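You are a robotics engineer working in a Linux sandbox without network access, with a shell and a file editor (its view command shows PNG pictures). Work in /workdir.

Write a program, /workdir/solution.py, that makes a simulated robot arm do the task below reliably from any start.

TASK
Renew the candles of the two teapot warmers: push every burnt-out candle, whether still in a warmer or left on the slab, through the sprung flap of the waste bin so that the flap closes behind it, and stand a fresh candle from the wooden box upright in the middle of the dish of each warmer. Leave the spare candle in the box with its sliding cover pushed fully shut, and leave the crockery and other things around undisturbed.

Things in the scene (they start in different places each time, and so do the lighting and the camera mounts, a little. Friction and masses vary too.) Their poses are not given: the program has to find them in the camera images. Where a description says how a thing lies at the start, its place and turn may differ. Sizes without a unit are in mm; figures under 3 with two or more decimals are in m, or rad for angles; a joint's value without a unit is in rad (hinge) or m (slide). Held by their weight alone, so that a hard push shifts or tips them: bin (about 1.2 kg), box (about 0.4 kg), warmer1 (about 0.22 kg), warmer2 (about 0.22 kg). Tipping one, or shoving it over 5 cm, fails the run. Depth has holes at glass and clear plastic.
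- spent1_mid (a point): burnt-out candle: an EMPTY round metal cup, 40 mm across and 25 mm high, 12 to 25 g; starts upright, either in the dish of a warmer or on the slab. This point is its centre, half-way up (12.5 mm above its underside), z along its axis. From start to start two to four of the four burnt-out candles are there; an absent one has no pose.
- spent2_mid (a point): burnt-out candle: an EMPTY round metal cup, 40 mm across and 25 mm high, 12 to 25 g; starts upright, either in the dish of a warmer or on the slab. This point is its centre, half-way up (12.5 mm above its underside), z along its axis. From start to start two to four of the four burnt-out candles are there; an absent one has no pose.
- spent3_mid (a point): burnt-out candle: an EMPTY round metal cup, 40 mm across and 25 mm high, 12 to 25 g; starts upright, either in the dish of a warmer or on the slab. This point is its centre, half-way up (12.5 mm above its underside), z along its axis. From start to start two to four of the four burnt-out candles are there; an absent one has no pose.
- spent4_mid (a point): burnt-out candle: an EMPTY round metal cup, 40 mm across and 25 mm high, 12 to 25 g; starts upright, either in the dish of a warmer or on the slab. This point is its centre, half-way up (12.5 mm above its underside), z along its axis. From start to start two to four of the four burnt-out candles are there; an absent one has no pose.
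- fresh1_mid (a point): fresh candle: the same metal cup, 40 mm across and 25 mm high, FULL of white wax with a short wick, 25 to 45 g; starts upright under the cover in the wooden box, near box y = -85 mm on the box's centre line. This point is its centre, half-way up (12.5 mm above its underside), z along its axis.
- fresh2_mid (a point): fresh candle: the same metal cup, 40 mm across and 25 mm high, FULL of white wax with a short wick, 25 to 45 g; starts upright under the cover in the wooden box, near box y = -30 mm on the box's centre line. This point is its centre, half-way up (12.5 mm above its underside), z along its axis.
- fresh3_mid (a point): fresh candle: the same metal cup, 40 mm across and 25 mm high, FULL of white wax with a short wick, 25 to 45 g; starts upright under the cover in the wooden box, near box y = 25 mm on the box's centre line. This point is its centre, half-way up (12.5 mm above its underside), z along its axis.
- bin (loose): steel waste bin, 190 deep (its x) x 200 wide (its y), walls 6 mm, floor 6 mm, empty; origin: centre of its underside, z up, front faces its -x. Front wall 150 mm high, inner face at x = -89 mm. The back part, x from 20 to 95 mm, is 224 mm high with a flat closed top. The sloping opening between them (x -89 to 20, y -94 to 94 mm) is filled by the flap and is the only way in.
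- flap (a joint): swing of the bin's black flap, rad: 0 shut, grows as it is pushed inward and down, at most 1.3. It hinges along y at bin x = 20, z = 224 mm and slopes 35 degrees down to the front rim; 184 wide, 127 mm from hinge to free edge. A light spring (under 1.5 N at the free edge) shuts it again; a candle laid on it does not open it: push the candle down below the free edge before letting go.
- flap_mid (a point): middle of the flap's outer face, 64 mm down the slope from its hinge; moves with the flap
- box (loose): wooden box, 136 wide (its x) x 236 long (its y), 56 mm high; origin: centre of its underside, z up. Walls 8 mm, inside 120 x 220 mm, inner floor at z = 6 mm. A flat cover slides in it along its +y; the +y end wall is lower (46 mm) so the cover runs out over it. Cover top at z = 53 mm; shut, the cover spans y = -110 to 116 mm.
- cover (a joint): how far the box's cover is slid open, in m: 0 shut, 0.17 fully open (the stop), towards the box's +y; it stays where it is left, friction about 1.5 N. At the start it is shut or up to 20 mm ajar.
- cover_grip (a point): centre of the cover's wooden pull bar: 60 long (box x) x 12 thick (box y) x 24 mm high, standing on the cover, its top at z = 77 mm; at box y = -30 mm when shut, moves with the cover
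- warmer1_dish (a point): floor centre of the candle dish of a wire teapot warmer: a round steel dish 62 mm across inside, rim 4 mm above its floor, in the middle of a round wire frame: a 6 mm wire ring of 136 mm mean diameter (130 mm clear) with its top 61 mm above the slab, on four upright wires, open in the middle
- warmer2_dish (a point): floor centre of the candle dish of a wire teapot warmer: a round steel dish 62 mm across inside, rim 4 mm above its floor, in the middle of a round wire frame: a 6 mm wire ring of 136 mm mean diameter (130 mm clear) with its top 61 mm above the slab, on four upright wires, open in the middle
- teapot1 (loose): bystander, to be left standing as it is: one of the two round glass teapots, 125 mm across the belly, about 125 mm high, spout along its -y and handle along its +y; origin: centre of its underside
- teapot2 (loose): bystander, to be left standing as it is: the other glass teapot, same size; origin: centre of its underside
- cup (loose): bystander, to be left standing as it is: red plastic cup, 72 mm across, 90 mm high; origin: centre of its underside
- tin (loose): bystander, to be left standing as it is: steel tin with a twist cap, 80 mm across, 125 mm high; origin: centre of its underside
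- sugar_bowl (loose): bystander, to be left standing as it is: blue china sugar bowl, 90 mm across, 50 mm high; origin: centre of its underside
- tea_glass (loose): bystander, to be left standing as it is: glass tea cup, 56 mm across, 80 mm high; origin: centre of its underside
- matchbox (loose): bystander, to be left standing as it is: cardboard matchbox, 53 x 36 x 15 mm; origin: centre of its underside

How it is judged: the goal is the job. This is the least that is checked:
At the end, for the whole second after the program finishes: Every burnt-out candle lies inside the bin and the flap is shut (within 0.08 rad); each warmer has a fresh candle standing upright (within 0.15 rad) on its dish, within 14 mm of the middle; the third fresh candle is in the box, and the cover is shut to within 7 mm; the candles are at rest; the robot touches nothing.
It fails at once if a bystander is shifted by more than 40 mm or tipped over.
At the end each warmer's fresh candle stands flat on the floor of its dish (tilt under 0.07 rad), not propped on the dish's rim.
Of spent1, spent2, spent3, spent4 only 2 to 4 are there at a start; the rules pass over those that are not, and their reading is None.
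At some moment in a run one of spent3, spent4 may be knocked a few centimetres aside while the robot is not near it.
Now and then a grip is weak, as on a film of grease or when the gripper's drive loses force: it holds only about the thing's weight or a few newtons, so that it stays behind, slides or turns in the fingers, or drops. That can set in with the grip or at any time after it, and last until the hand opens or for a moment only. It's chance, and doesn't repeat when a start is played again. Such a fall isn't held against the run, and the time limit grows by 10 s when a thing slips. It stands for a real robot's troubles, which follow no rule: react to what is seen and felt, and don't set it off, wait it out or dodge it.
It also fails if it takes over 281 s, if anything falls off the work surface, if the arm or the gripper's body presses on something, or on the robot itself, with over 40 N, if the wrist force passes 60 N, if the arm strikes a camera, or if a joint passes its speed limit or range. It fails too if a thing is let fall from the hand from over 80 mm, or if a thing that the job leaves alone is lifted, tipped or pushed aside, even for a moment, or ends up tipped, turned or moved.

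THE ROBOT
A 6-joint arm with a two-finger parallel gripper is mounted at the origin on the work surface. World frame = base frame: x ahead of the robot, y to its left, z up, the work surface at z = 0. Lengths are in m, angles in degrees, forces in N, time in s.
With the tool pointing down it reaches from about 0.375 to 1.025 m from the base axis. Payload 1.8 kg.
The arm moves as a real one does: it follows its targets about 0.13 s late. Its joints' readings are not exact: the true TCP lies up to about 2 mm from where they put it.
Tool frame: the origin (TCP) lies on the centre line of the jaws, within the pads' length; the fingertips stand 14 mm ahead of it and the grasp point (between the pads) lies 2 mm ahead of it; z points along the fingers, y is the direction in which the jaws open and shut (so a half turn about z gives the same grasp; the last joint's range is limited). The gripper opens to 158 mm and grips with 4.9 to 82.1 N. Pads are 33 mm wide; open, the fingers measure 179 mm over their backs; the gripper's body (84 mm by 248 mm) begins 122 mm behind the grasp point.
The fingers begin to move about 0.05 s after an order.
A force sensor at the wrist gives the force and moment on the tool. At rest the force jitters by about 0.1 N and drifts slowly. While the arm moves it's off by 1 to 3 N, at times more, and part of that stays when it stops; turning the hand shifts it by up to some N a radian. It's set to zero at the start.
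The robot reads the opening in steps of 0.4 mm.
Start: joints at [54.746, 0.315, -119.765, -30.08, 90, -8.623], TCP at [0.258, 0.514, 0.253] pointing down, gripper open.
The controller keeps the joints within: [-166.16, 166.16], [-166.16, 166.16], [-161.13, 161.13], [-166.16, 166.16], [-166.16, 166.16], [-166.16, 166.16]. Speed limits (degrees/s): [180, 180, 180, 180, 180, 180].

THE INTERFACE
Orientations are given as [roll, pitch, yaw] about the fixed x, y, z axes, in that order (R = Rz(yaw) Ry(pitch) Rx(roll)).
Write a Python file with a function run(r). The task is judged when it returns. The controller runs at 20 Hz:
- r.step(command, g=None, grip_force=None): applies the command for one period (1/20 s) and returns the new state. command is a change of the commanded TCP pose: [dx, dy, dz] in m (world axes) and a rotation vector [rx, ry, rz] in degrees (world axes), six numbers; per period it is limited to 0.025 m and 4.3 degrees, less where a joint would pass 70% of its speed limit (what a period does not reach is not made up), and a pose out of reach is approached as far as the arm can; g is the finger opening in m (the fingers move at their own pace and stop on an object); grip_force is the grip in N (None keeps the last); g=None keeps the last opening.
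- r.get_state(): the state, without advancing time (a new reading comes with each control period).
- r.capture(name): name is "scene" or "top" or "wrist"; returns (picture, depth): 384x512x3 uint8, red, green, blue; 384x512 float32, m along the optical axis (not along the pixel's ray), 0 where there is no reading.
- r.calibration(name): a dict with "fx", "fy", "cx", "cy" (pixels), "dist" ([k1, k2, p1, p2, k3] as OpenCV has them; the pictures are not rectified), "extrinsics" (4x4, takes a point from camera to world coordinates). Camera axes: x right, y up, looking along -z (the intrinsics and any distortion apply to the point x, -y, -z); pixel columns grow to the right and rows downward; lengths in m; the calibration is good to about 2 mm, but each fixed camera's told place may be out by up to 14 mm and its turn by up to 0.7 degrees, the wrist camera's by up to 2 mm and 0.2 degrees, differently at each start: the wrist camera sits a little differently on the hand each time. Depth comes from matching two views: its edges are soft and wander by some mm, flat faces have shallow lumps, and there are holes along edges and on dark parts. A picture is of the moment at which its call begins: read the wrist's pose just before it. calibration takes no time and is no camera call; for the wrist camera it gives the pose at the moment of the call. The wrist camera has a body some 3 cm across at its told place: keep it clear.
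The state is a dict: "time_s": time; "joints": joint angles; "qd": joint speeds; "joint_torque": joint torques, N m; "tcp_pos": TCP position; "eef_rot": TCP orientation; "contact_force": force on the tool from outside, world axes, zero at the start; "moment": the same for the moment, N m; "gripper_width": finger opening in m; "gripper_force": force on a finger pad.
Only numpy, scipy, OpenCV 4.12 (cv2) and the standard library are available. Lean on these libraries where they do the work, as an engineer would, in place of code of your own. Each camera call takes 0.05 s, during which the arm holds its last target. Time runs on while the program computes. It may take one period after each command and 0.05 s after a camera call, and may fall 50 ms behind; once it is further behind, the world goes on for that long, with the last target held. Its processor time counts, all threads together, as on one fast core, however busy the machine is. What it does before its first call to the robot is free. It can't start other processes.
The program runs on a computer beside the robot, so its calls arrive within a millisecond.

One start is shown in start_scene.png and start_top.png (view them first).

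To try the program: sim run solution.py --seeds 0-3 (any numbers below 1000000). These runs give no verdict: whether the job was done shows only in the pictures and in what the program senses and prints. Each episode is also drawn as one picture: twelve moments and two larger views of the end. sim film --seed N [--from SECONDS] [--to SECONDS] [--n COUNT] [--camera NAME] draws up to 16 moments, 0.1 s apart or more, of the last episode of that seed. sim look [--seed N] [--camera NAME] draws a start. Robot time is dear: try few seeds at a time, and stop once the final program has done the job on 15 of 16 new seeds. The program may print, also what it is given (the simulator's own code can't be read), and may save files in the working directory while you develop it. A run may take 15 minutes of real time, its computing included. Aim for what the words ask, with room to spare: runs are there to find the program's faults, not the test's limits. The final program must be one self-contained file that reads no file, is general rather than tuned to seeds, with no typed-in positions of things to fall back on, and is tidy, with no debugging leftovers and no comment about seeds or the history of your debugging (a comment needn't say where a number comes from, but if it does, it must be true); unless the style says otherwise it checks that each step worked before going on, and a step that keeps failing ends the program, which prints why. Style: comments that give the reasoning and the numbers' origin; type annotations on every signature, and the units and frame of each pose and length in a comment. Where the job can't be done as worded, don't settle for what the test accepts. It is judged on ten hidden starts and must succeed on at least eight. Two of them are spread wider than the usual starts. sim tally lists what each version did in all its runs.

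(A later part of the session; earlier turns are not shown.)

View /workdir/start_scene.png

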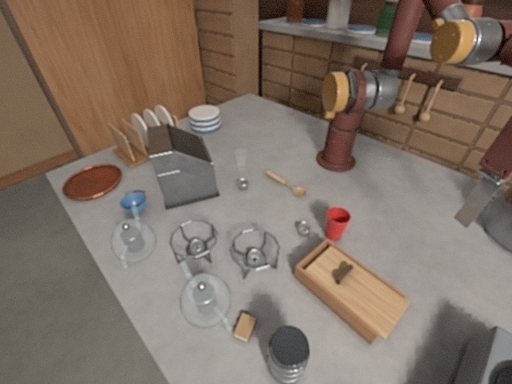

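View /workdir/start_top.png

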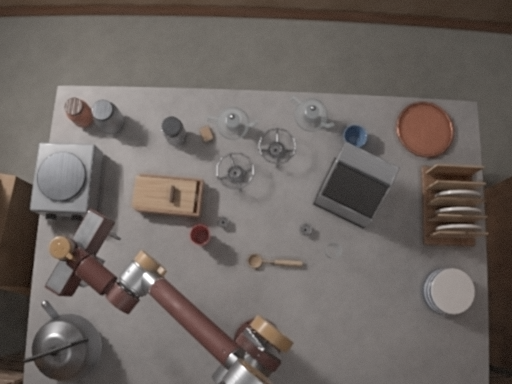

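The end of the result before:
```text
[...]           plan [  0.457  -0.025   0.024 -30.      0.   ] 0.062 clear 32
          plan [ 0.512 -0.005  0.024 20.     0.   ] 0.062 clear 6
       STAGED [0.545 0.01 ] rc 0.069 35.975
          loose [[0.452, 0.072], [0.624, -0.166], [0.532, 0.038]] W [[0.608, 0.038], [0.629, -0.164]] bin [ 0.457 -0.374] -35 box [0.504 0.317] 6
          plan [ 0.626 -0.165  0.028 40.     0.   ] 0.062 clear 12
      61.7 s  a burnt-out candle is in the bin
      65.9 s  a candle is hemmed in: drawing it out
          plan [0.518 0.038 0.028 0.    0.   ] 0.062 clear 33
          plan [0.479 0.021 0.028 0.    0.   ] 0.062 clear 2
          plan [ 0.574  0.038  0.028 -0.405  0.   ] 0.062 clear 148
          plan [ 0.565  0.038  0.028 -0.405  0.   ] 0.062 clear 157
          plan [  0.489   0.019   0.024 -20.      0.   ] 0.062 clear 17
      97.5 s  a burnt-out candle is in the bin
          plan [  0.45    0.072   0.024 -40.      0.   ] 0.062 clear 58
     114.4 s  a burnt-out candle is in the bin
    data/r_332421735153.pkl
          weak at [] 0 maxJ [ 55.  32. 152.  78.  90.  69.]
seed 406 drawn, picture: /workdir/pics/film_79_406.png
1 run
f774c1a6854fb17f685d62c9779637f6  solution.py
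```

```bash
cd /workdir && sim run solution.py --seeds 500-507 2>&1 | tee final_a.txt | grep -v drawn
```

```text
seed 500: ran (128.52 s, 1.18 s of it while the program computed)
  peaks (forces smoothed over 0.04 s; joint_speed as a share of its limit): {'wrist_N': 15.5, 'joint_speed': 0.54}
  printed:
      29.4 s  a burnt-out candle is in the bin
      44.9 s  a burnt-out candle is in the bin
      67.6 s  the cover is 157 mm open; the box moved 2 mm
      88.7 s  a fresh candle stands 1.7 mm from the middle of warmer 1
     110.4 s  a fresh candle stands 3.9 mm from the middle of warmer 2
     127.2 s  the cover is -1 mm open; the box moved 7 mm
     127.2 s  done
seed 501: ran (145.8 s, 1.5 s of it while the program computed)
  peaks (forces smoothed over 0.04 s; joint_speed as a share of its limit): {'wrist_N': 14.5, 'joint_speed': 0.57}
  printed:
      28.4 s  a burnt-out candle is in the bin
      46.4 s  a burnt-out candle is in the bin
      64.3 s  a burnt-out candle is in the bin
      87.4 s  the cover is 156 mm open; the box moved 5 mm
     107.4 s  a fresh candle stands 1.0 mm from the middle of warmer 1
     127.8 s  a fresh candle stands 2.3 mm from the middle of warmer 2
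     144.4 s  the cover is -1 mm open; the box moved 8 mm
     144.4 s  done
seed 502: ran (158.43 s, 1.68 s of it while the program computed)
  peaks (forces smoothed over 0.04 s; joint_speed as a share of its limit): {'wrist_N': 15.99, 'joint_speed': 0.62}
  printed:
      28.2 s  a burnt-out candle is in the bin
      44.4 s  a burnt-out candle is in the bin
      60.6 s  a burnt-out candle is in the bin
      77.4 s  a burnt-out candle is in the bin
     100.3 s  the cover is 157 mm open; the box moved 5 mm
     122.2 s  a fresh candle stands 1.3 mm from the middle of warmer 1
     141.2 s  a fresh candle stands 2.4 mm from the middle of warmer 2
     157.1 s  the cover is -0 mm open; the box moved 8 mm
     157.1 s  done
seed 503: ran (159.77 s, 1.67 s of it while the program computed)
  peaks (forces smoothed over 0.04 s; joint_speed as a share of its limit): {'wrist_N': 12.41, 'joint_speed': 0.47}
  printed:
      28.3 s  a burnt-out candle is in the bin
      45.2 s  a burnt-out candle is in the bin
      61.5 s  a burnt-out candle is in the bin
      78.9 s  a burnt-out candle is in the bin
     101.0 s  the cover is 158 mm open; the box moved 4 mm
     122.6 s  a fresh candle stands 0.6 mm from the middle of warmer 1
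     142.4 s  a fresh candle stands 1.8 mm from the middle of warmer 2
     158.4 s  the cover is -0 mm open; the box moved 7 mm
     158.4 s  done
seed 504: ran (148.88 s, 1.38 s of it while the program computed)
  peaks (forces smoothed over 0.04 s; joint_speed as a share of its limit): {'wrist_N': 11.43, 'joint_speed': 0.63}
  printed:
      30.0 s  a burnt-out candle is in the bin
      47.0 s  a burnt-out candle is in the bin
      64.8 s  a burnt-out candle is in the bin
      87.7 s  the cover is 158 mm open; the box moved 5 mm
     107.3 s  a fresh candle stands 0.7 mm from the middle of warmer 1
     130.3 s  a fresh candle stands 1.4 mm from the middle of warmer 2
     147.5 s  the cover is -1 mm open; the box moved 5 mm
     147.5 s  done
seed 505: ran (128.44 s, 1.14 s of it while the program computed)
  peaks (forces smoothed over 0.04 s; joint_speed as a share of its limit): {'wrist_N': 12.39, 'joint_speed': 0.58}
  printed:
      28.4 s  a burnt-out candle is in the bin
      48.3 s  a burnt-out candle is in the bin
      70.5 s  the cover is 156 mm open; the box moved 3 mm
      91.3 s  a fresh candle stands 0.7 mm from the middle of warmer 1
     110.5 s  a fresh candle stands 2.8 mm from the middle of warmer 2
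     127.1 s  the cover is -1 mm open; the box moved 9 mm
     127.1 s  done
seed 506: ran (159.73 s, 1.58 s of it while the program computed)
  peaks (forces smoothed over 0.04 s; joint_speed as a share of its limit): {'wrist_N': 13.29, 'joint_speed': 0.56}
  printed:
      27.8 s  a burnt-out candle is in the bin
      45.7 s  a burnt-out candle is in the bin
      62.2 s  a burnt-out candle is in the bin
      79.3 s  a burnt-out candle is in the bin
     101.9 s  the cover is 158 mm open; the box moved 4 mm
     121.8 s  a fresh candle stands 0.9 mm from the middle of warmer 1
     141.5 s  a fresh candle stands 1.5 mm from the middle of warmer 2
     158.4 s  the cover is -1 mm open; the box moved 7 mm
     158.4 s  done
seed 507: ran (165.16 s, 1.81 s of it while the program computed)
  peaks (forces smoothed over 0.04 s; joint_speed as a share of its limit): {'wrist_N': 16.13, 'joint_speed': 0.49}
  printed:
      28.6 s  a burnt-out candle is in the bin
      46.8 s  a burnt-out candle is in the bin
      51.5 s  a candle is hemmed in: drawing it out
      82.1 s  a burnt-out candle is in the bin
     104.1 s  the cover is 157 mm open; the box moved 3 mm
     125.5 s  a fresh candle stands 2.3 mm from the middle of warmer 1
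     147.1 s  a fresh candle stands 1.7 mm from the middle of warmer 2
     163.8 s  the cover is -1 mm open; the box moved 6 mm
     163.8 s  done
8 run
```

```bash
cd /workdir && sim run solution.py --seeds 508-515 2>&1 | tee final_b.txt | grep -v drawn; grep -h drawn final_a.txt final_b.txt | head -20
```

```text
seed 508: ran (127.32 s, 1.38 s of it while the program computed)
  peaks (forces smoothed over 0.04 s; joint_speed as a share of its limit): {'wrist_N': 12.69, 'joint_speed': 0.52}
  printed:
      27.8 s  a burnt-out candle is in the bin
      46.3 s  a burnt-out candle is in the bin
      68.5 s  the cover is 159 mm open; the box moved 5 mm
      88.8 s  a fresh candle stands 4.4 mm from the middle of warmer 1
     108.6 s  a fresh candle stands 1.0 mm from the middle of warmer 2
     126.0 s  the cover is 0 mm open; the box moved 9 mm
     126.0 s  done
seed 509: ran (151.97 s, 1.47 s of it while the program computed)
  peaks (forces smoothed over 0.04 s; joint_speed as a share of its limit): {'wrist_N': 10.64, 'joint_speed': 0.45}
  printed:
      28.8 s  a burnt-out candle is in the bin
      48.3 s  a burnt-out candle is in the bin
      66.9 s  a burnt-out candle is in the bin
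      89.2 s  the cover is 162 mm open; the box moved 3 mm
     111.6 s  a fresh candle stands 0.8 mm from the middle of warmer 1
     133.8 s  a fresh candle stands 1.1 mm from the middle of warmer 2
     150.6 s  the cover is -0 mm open; the box moved 6 mm
     150.6 s  done
seed 510: ran (126.67 s, 1.27 s of it while the program computed)
  peaks (forces smoothed over 0.04 s; joint_speed as a share of its limit): {'wrist_N': 12.56, 'joint_speed': 0.58}
  printed:
      28.0 s  a burnt-out candle is in the bin
      45.5 s  a burnt-out candle is in the bin
      67.9 s  the cover is 157 mm open; the box moved 5 mm
      87.9 s  a fresh candle stands 0.7 mm from the middle of warmer 1
     108.9 s  a fresh candle stands 3.6 mm from the middle of warmer 2
     125.3 s  the cover is -0 mm open; the box moved 9 mm
     125.3 s  done
seed 511: ran (159.56 s, 1.61 s of it while the program computed)
  peaks (forces smoothed over 0.04 s; joint_speed as a share of its limit): {'wrist_N': 10.97, 'joint_speed': 0.58}
  printed:
      28.7 s  a burnt-out candle is in the bin
      45.1 s  a burnt-out candle is in the bin
      61.0 s  a burnt-out candle is in the bin
      78.0 s  a burnt-out candle is in the bin
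     100.5 s  the cover is 159 mm open; the box moved 3 mm
     120.5 s  a fresh candle stands 1.4 mm from the middle of warmer 1
     140.7 s  a fresh candle stands 1.4 mm from the middle of warmer 2
     158.2 s  the cover is -0 mm open; the box moved 7 mm
     158.2 s  done
seed 512: ran (141.4 s, 1.5 s of it while the program computed)
  peaks (forces smoothed over 0.04 s; joint_speed as a share of its limit): {'wrist_N': 11.27, 'joint_speed': 0.45}
  printed:
      27.7 s  a burnt-out candle is in the bin
      43.4 s  a burnt-out candle is in the bin
      60.1 s  a burnt-out candle is in the bin
      82.1 s  the cover is 157 mm open; the box moved 3 mm
     102.4 s  a fresh candle stands 0.2 mm from the middle of warmer 1
     123.1 s  a fresh candle stands 2.0 mm from the middle of warmer 2
     140.1 s  the cover is -1 mm open; the box moved 7 mm
     140.1 s  done
seed 513: ran (147.97 s, 1.43 s of it while the program computed)
  peaks (forces smoothed over 0.04 s; joint_speed as a share of its limit): {'wrist_N': 13.71, 'joint_speed': 0.59}
  printed:
      28.0 s  a burnt-out candle is in the bin
      46.3 s  a burnt-out candle is in the bin
      63.2 s  a burnt-out candle is in the bin
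      85.4 s  the cover is 157 mm open; the box moved 4 mm
     105.1 s  a fresh candle stands 0.8 mm from the middle of warmer 1
     128.7 s  a fresh candle stands 1.5 mm from the middle of warmer 2
     146.6 s  the cover is -1 mm open; the box moved 6 mm
     146.6 s  done
seed 514: ran (161.17 s, 1.52 s of it while the program computed)
  peaks (forces smoothed over 0.04 s; joint_speed as a share of its limit): {'wrist_N': 12.54, 'joint_speed': 0.56}
  printed:
      27.9 s  a burnt-out candle is in the bin
      44.8 s  a burnt-out candle is in the bin
      61.4 s  a burnt-out candle is in the bin
      78.0 s  a burnt-out candle is in the bin
     100.3 s  the cover is 158 mm open; the box moved 4 mm
     122.5 s  a fresh candle stands 1.4 mm from the middle of warmer 1
     142.4 s  a fresh candle stands 2.3 mm from the middle of warmer 2
     159.8 s  the cover is -0 mm open; the box moved 6 mm
     159.8 s  done
seed 515: ran (130.74 s, 1.24 s of it while the program computed)
  peaks (forces smoothed over 0.04 s; joint_speed as a share of its limit): {'wrist_N': 14.52, 'joint_speed': 0.56}
  printed:
      28.9 s  a burnt-out candle is in the bin
      48.1 s  a burnt-out candle is in the bin
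      71.2 s  the cover is 160 mm open; the box moved 4 mm
      93.4 s  a fresh candle stands 2.8 mm from the middle of warmer 1
     113.4 s  a fresh candle stands 3.0 mm from the middle of warmer 2
     129.4 s  the cover is -1 mm open; the box moved 9 mm
     129.4 s  done
8 run
seed 500 drawn, picture: /workdir/pics/film_87_500.png
seed 501 drawn, picture: /workdir/pics/film_87_501.png
seed 502 drawn, picture: /workdir/pics/film_87_502.png
seed 503 drawn, picture: /workdir/pics/film_87_503.png
seed 504 drawn, picture: /workdir/pics/film_87_504.png
seed 505 drawn, picture: /workdir/pics/film_87_505.png
seed 506 drawn, picture: /workdir/pics/film_87_506.png
seed 507 drawn, picture: /workdir/pics/film_87_507.png
seed 508 drawn, picture: /workdir/pics/film_95_508.png
seed 509 drawn, picture: /workdir/pics/film_95_509.png
seed 510 drawn, picture: /workdir/pics/film_95_510.png
seed 511 drawn, picture: /workdir/pics/film_95_511.png
seed 512 drawn, picture: /workdir/pics/film_95_512.png
seed 513 drawn, picture: /workdir/pics/film_95_513.png
seed 514 drawn, picture: /workdir/pics/film_95_514.png
seed 515 drawn, picture: /workdir/pics/film_95_515.png
```

```bash
cd /workdir && python3 - <<'E'
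import cv2,numpy as np
for name,n,seeds in (('a',87,range(500,508)),('b',95,range(508,516))):
    ims=[]
    for s in seeds:
        a=cv2.imread(f'pics/film_{n}_{s}.png'); top=a[675:,600:][90:380,60:560]
        top=cv2.resize(top,(680,394),interpolation=cv2.INTER_CUBIC)
        sc=np.vstack([a[20:217,:300],a[470:667,900:]])
        x=np.hstack([sc,top]).copy(); cv2.putText(x,str(s),(310,30),0,1,(0,255,255),2); ims.append(x)
    cv2.imwrite(f'pics/end_{name}.png',np.vstack([np.hstack(ims[i:i+2]) for i in range(0,8,2)]))
E
sim tally | tail -30; md5sum solution.py; grep -n -i -E "seed|debug|open\(|pickle" solution.py
```

View /workdir/pics/end_a.png

View /workdir/pics/end_b.png

```text
versions 1-12: 36 runs
version 13, solution.py: 8 runs, on seeds 100-107; peak wrist force 17 N, highest fall 52 mm, largest shift of a thing to be left alone 6 mm
version 14, devi.py: 2 runs, on seeds 100,102; peak wrist force 4 N, highest fall 0 mm, largest shift of a thing to be left alone 0 mm
version 15, solution.py: 8 runs, on seeds 200-207; peak wrist force 16 N, highest fall 52 mm, largest shift of a thing to be left alone 0 mm
version 16, devi.py: 3 runs, on seeds 101,200,202; peak wrist force 12 N, highest fall 0 mm, largest shift of a thing to be left alone 0 mm
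version 17, solution.py: 8 runs, on seeds 300-307; peak wrist force 15 N, highest fall 52 mm, largest shift of a thing to be left alone 0 mm
version 18, dev_survey.py: 1 runs, on seeds 301; peak wrist force 4 N, highest fall 0 mm, largest shift of a thing to be left alone 0 mm
version 19, solution.py: 8 runs, on seeds 400-407; peak wrist force 16 N, highest fall 52 mm, largest shift of a thing to be left alone 0 mm
version 20, dev.py: 1 runs, on seeds 400; peak wrist force 4 N, highest fall 51 mm, largest shift of a thing to be left alone 0 mm
version 21, dev.py: 1 runs, on seeds 400; peak wrist force 12 N, highest fall 52 mm, largest shift of a thing to be left alone 0 mm
version 22, devs.py: 2 runs, on seeds 403,406; peak wrist force 41 N, highest fall 45 mm, largest shift of a thing to be left alone 0 mm
version 23, devs.py: 1 runs, on seeds 406; peak wrist force 10 N, highest fall 52 mm, largest shift of a thing to be left alone 0 mm
version 24, solution.py as it stands: 16 runs, on seeds 500-515; peak wrist force 16 N, highest fall 52 mm, largest shift of a thing to be left alone 0 mm
f774c1a6854fb17f685d62c9779637f6  solution.py
```

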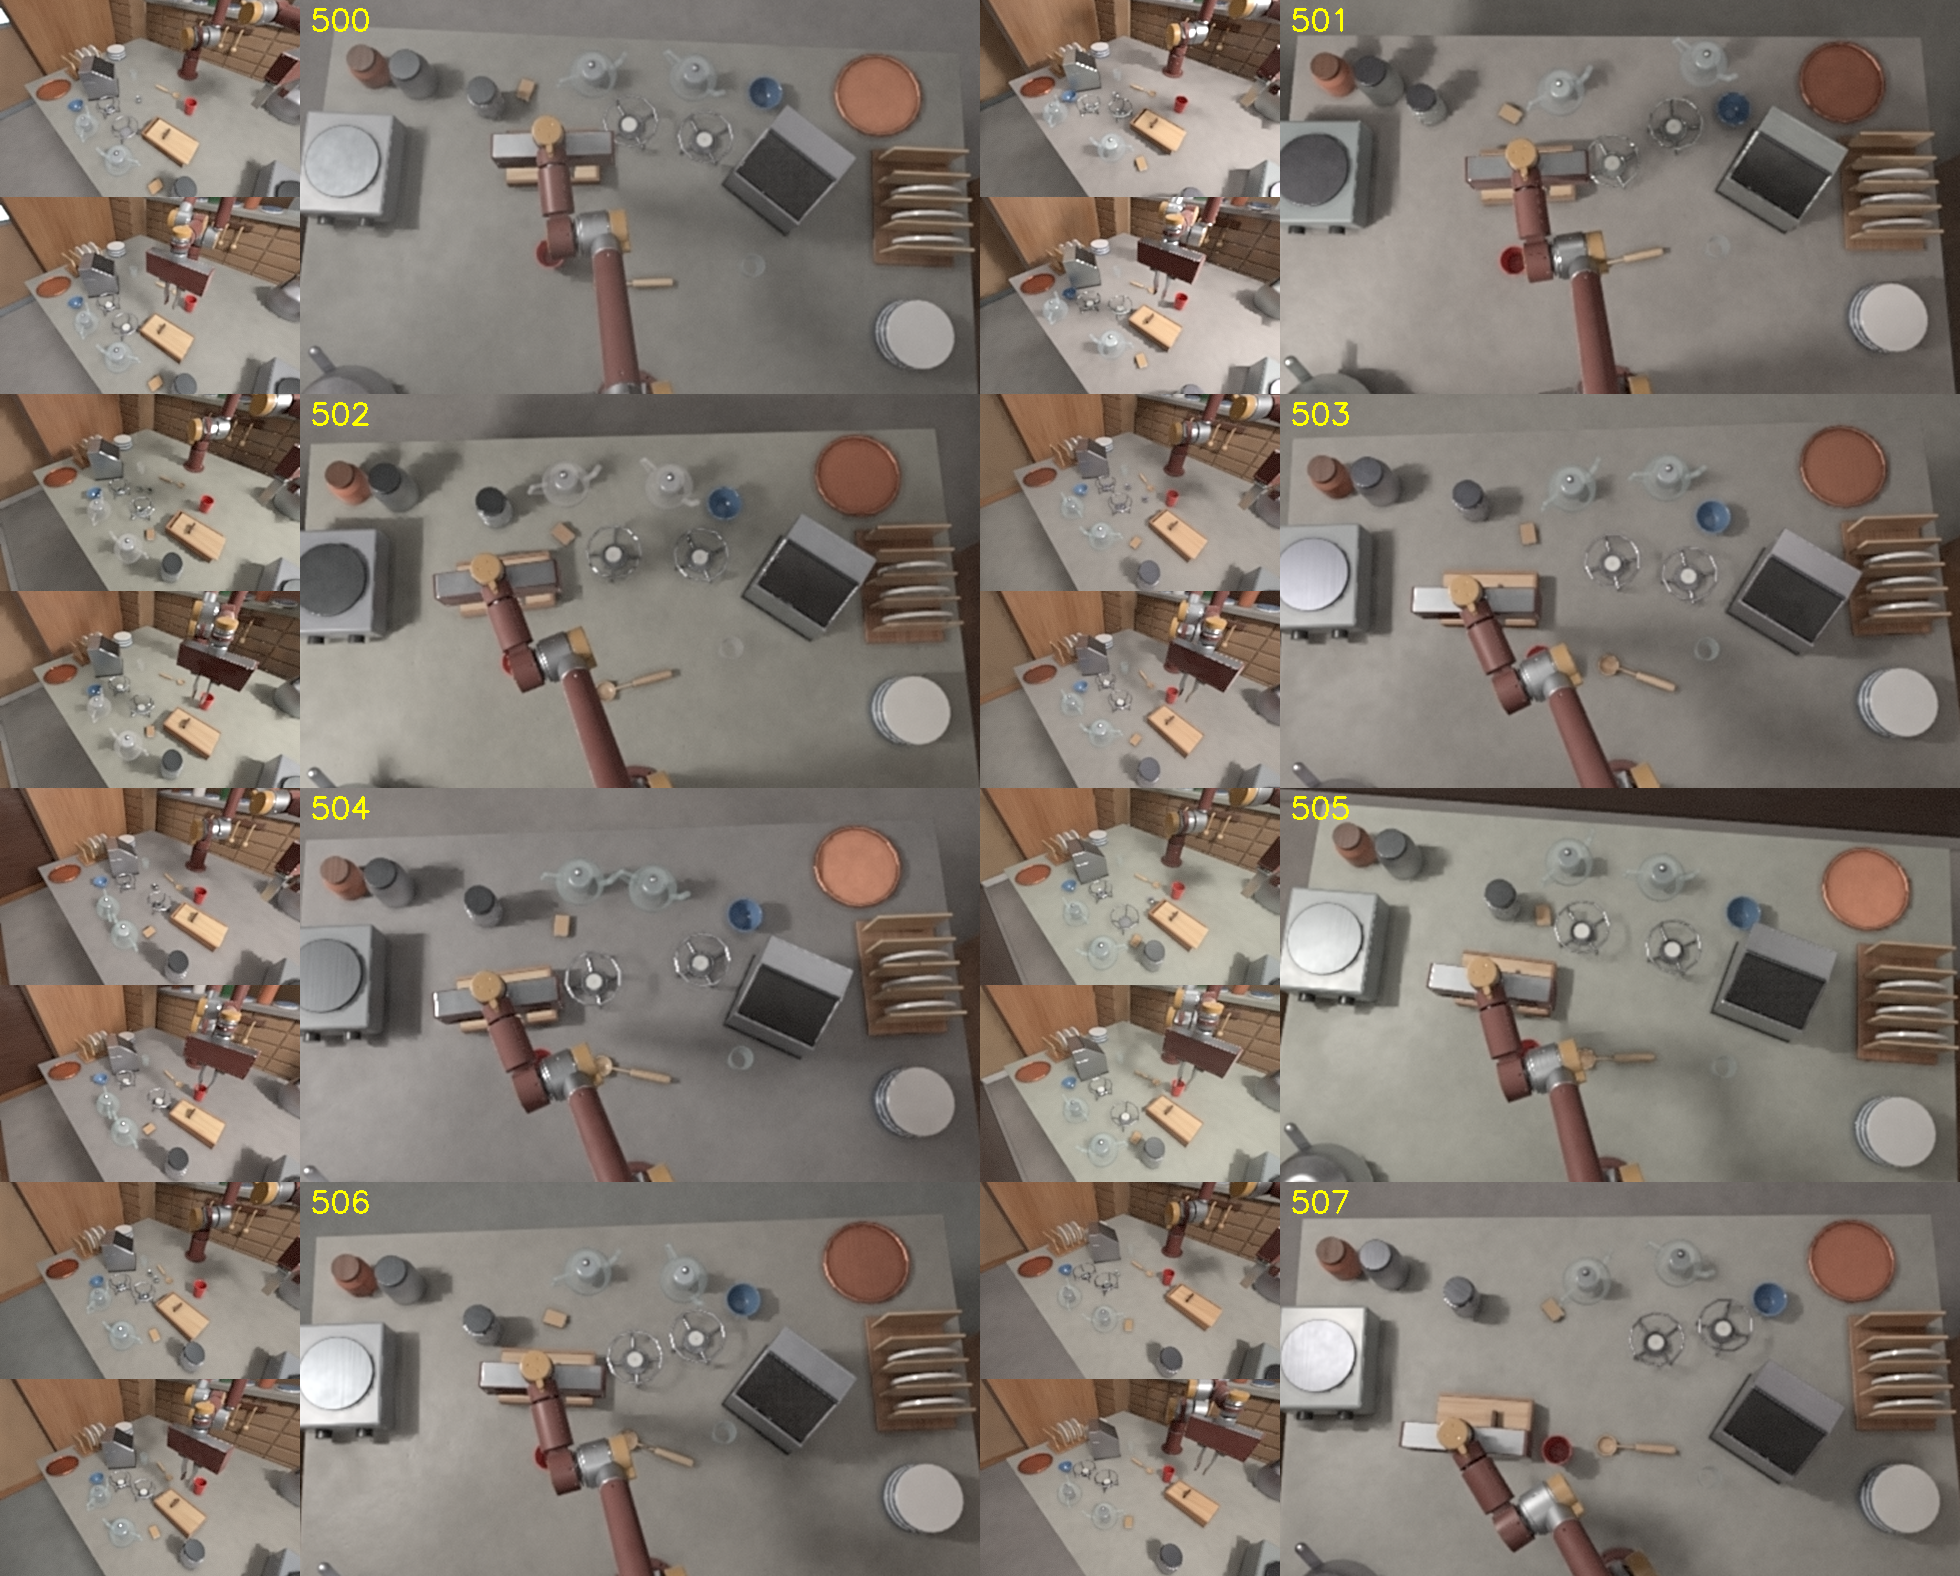

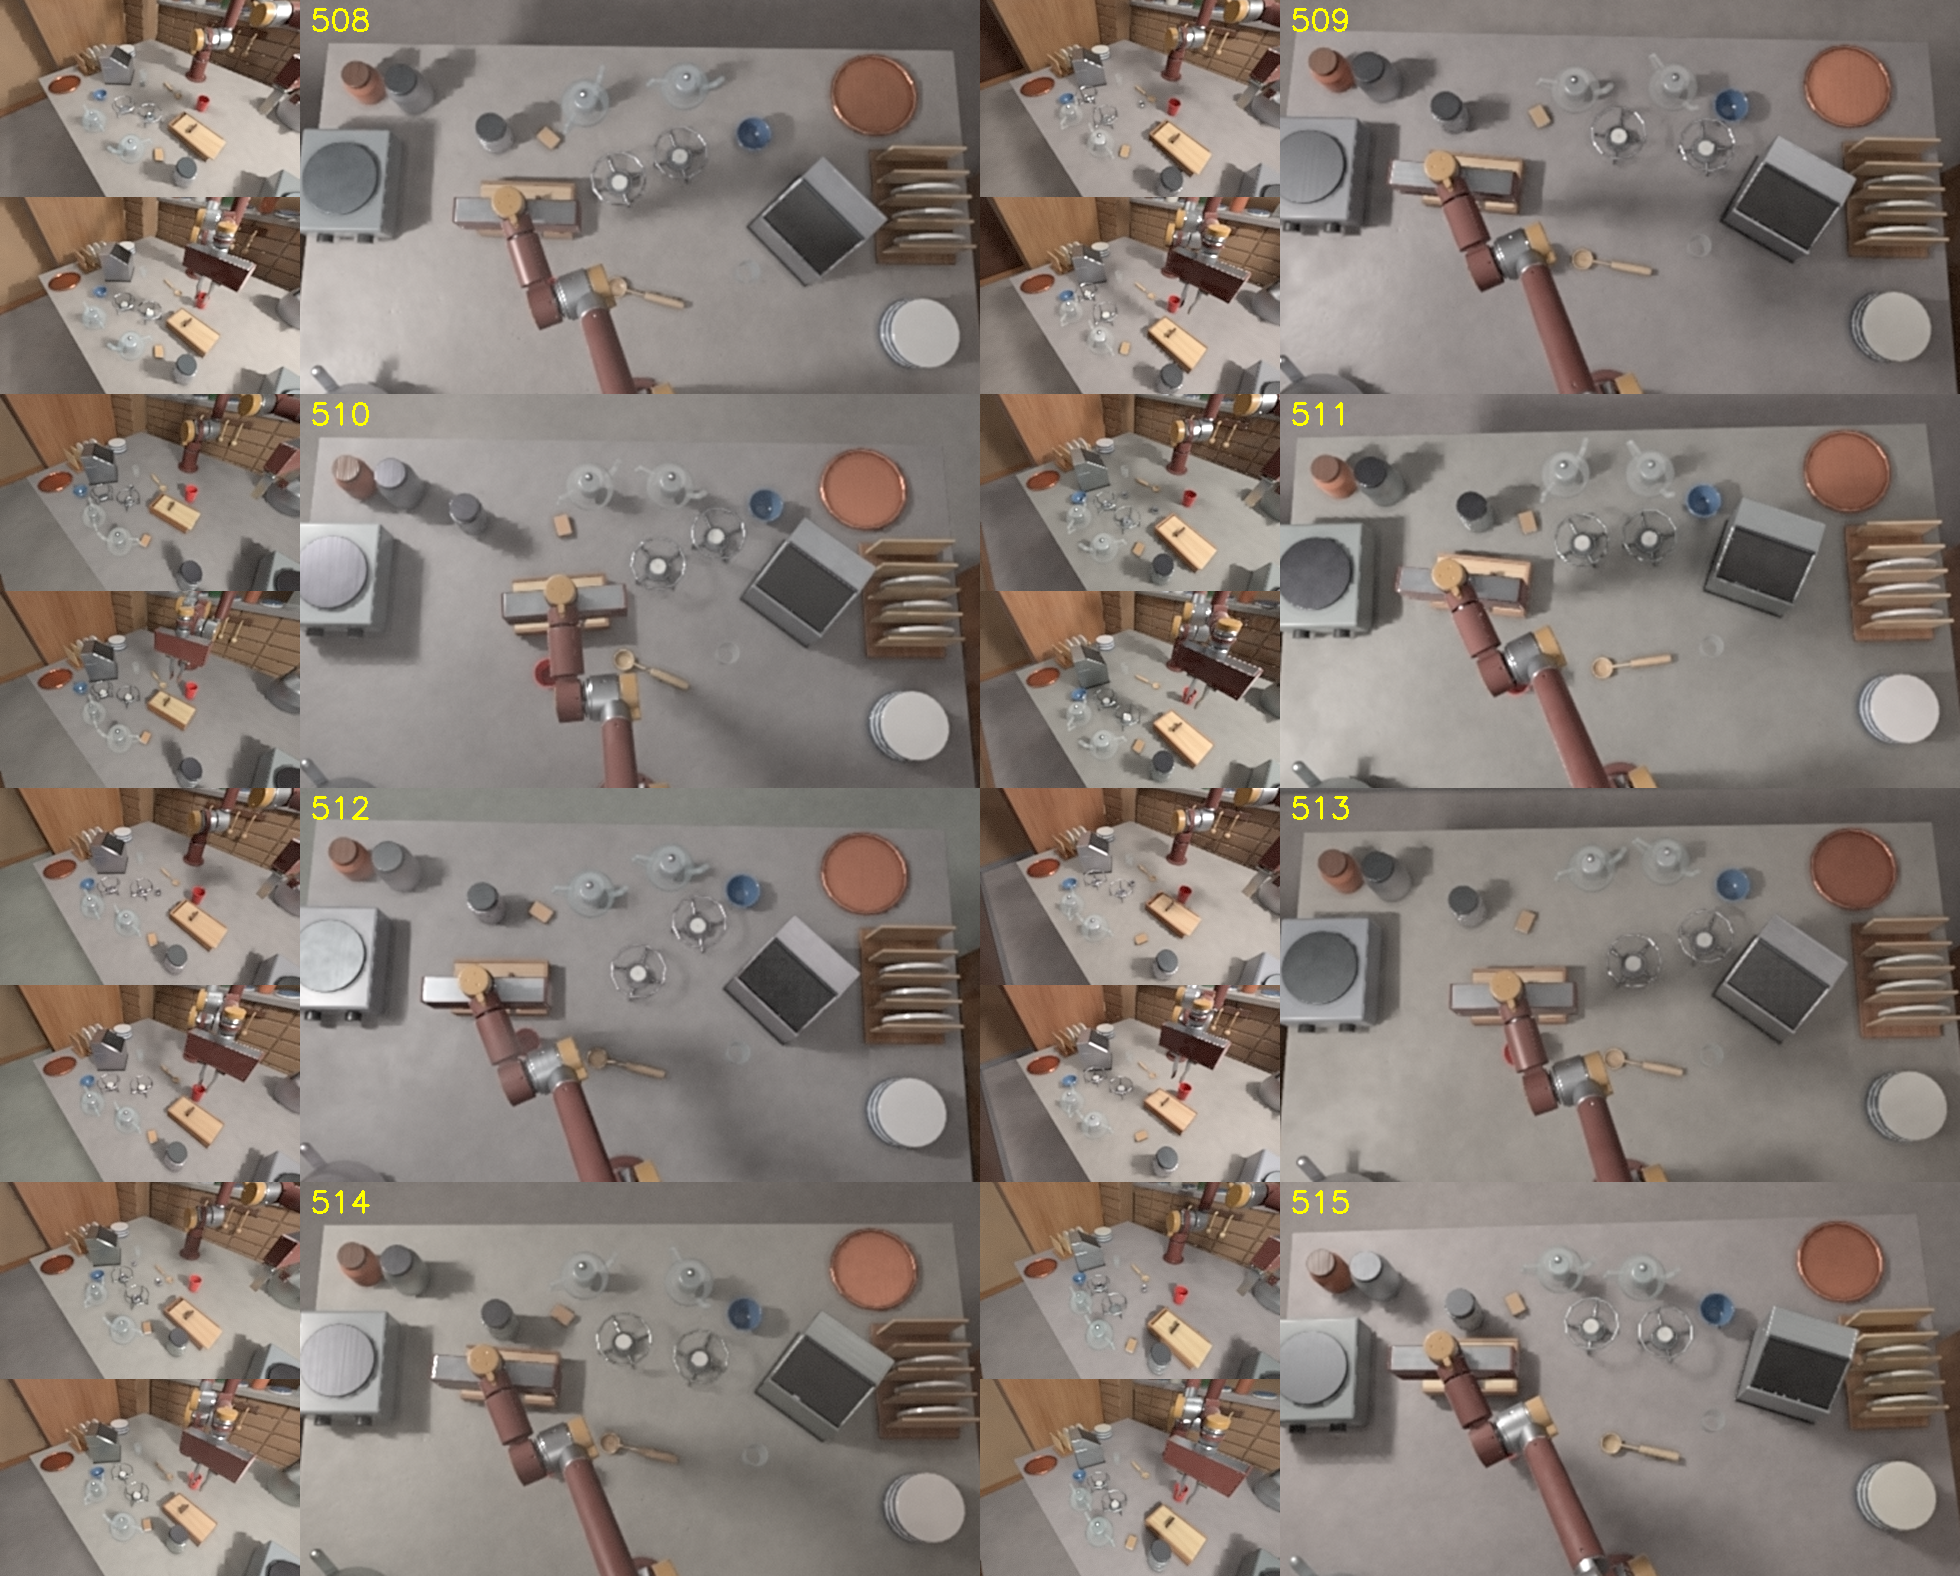

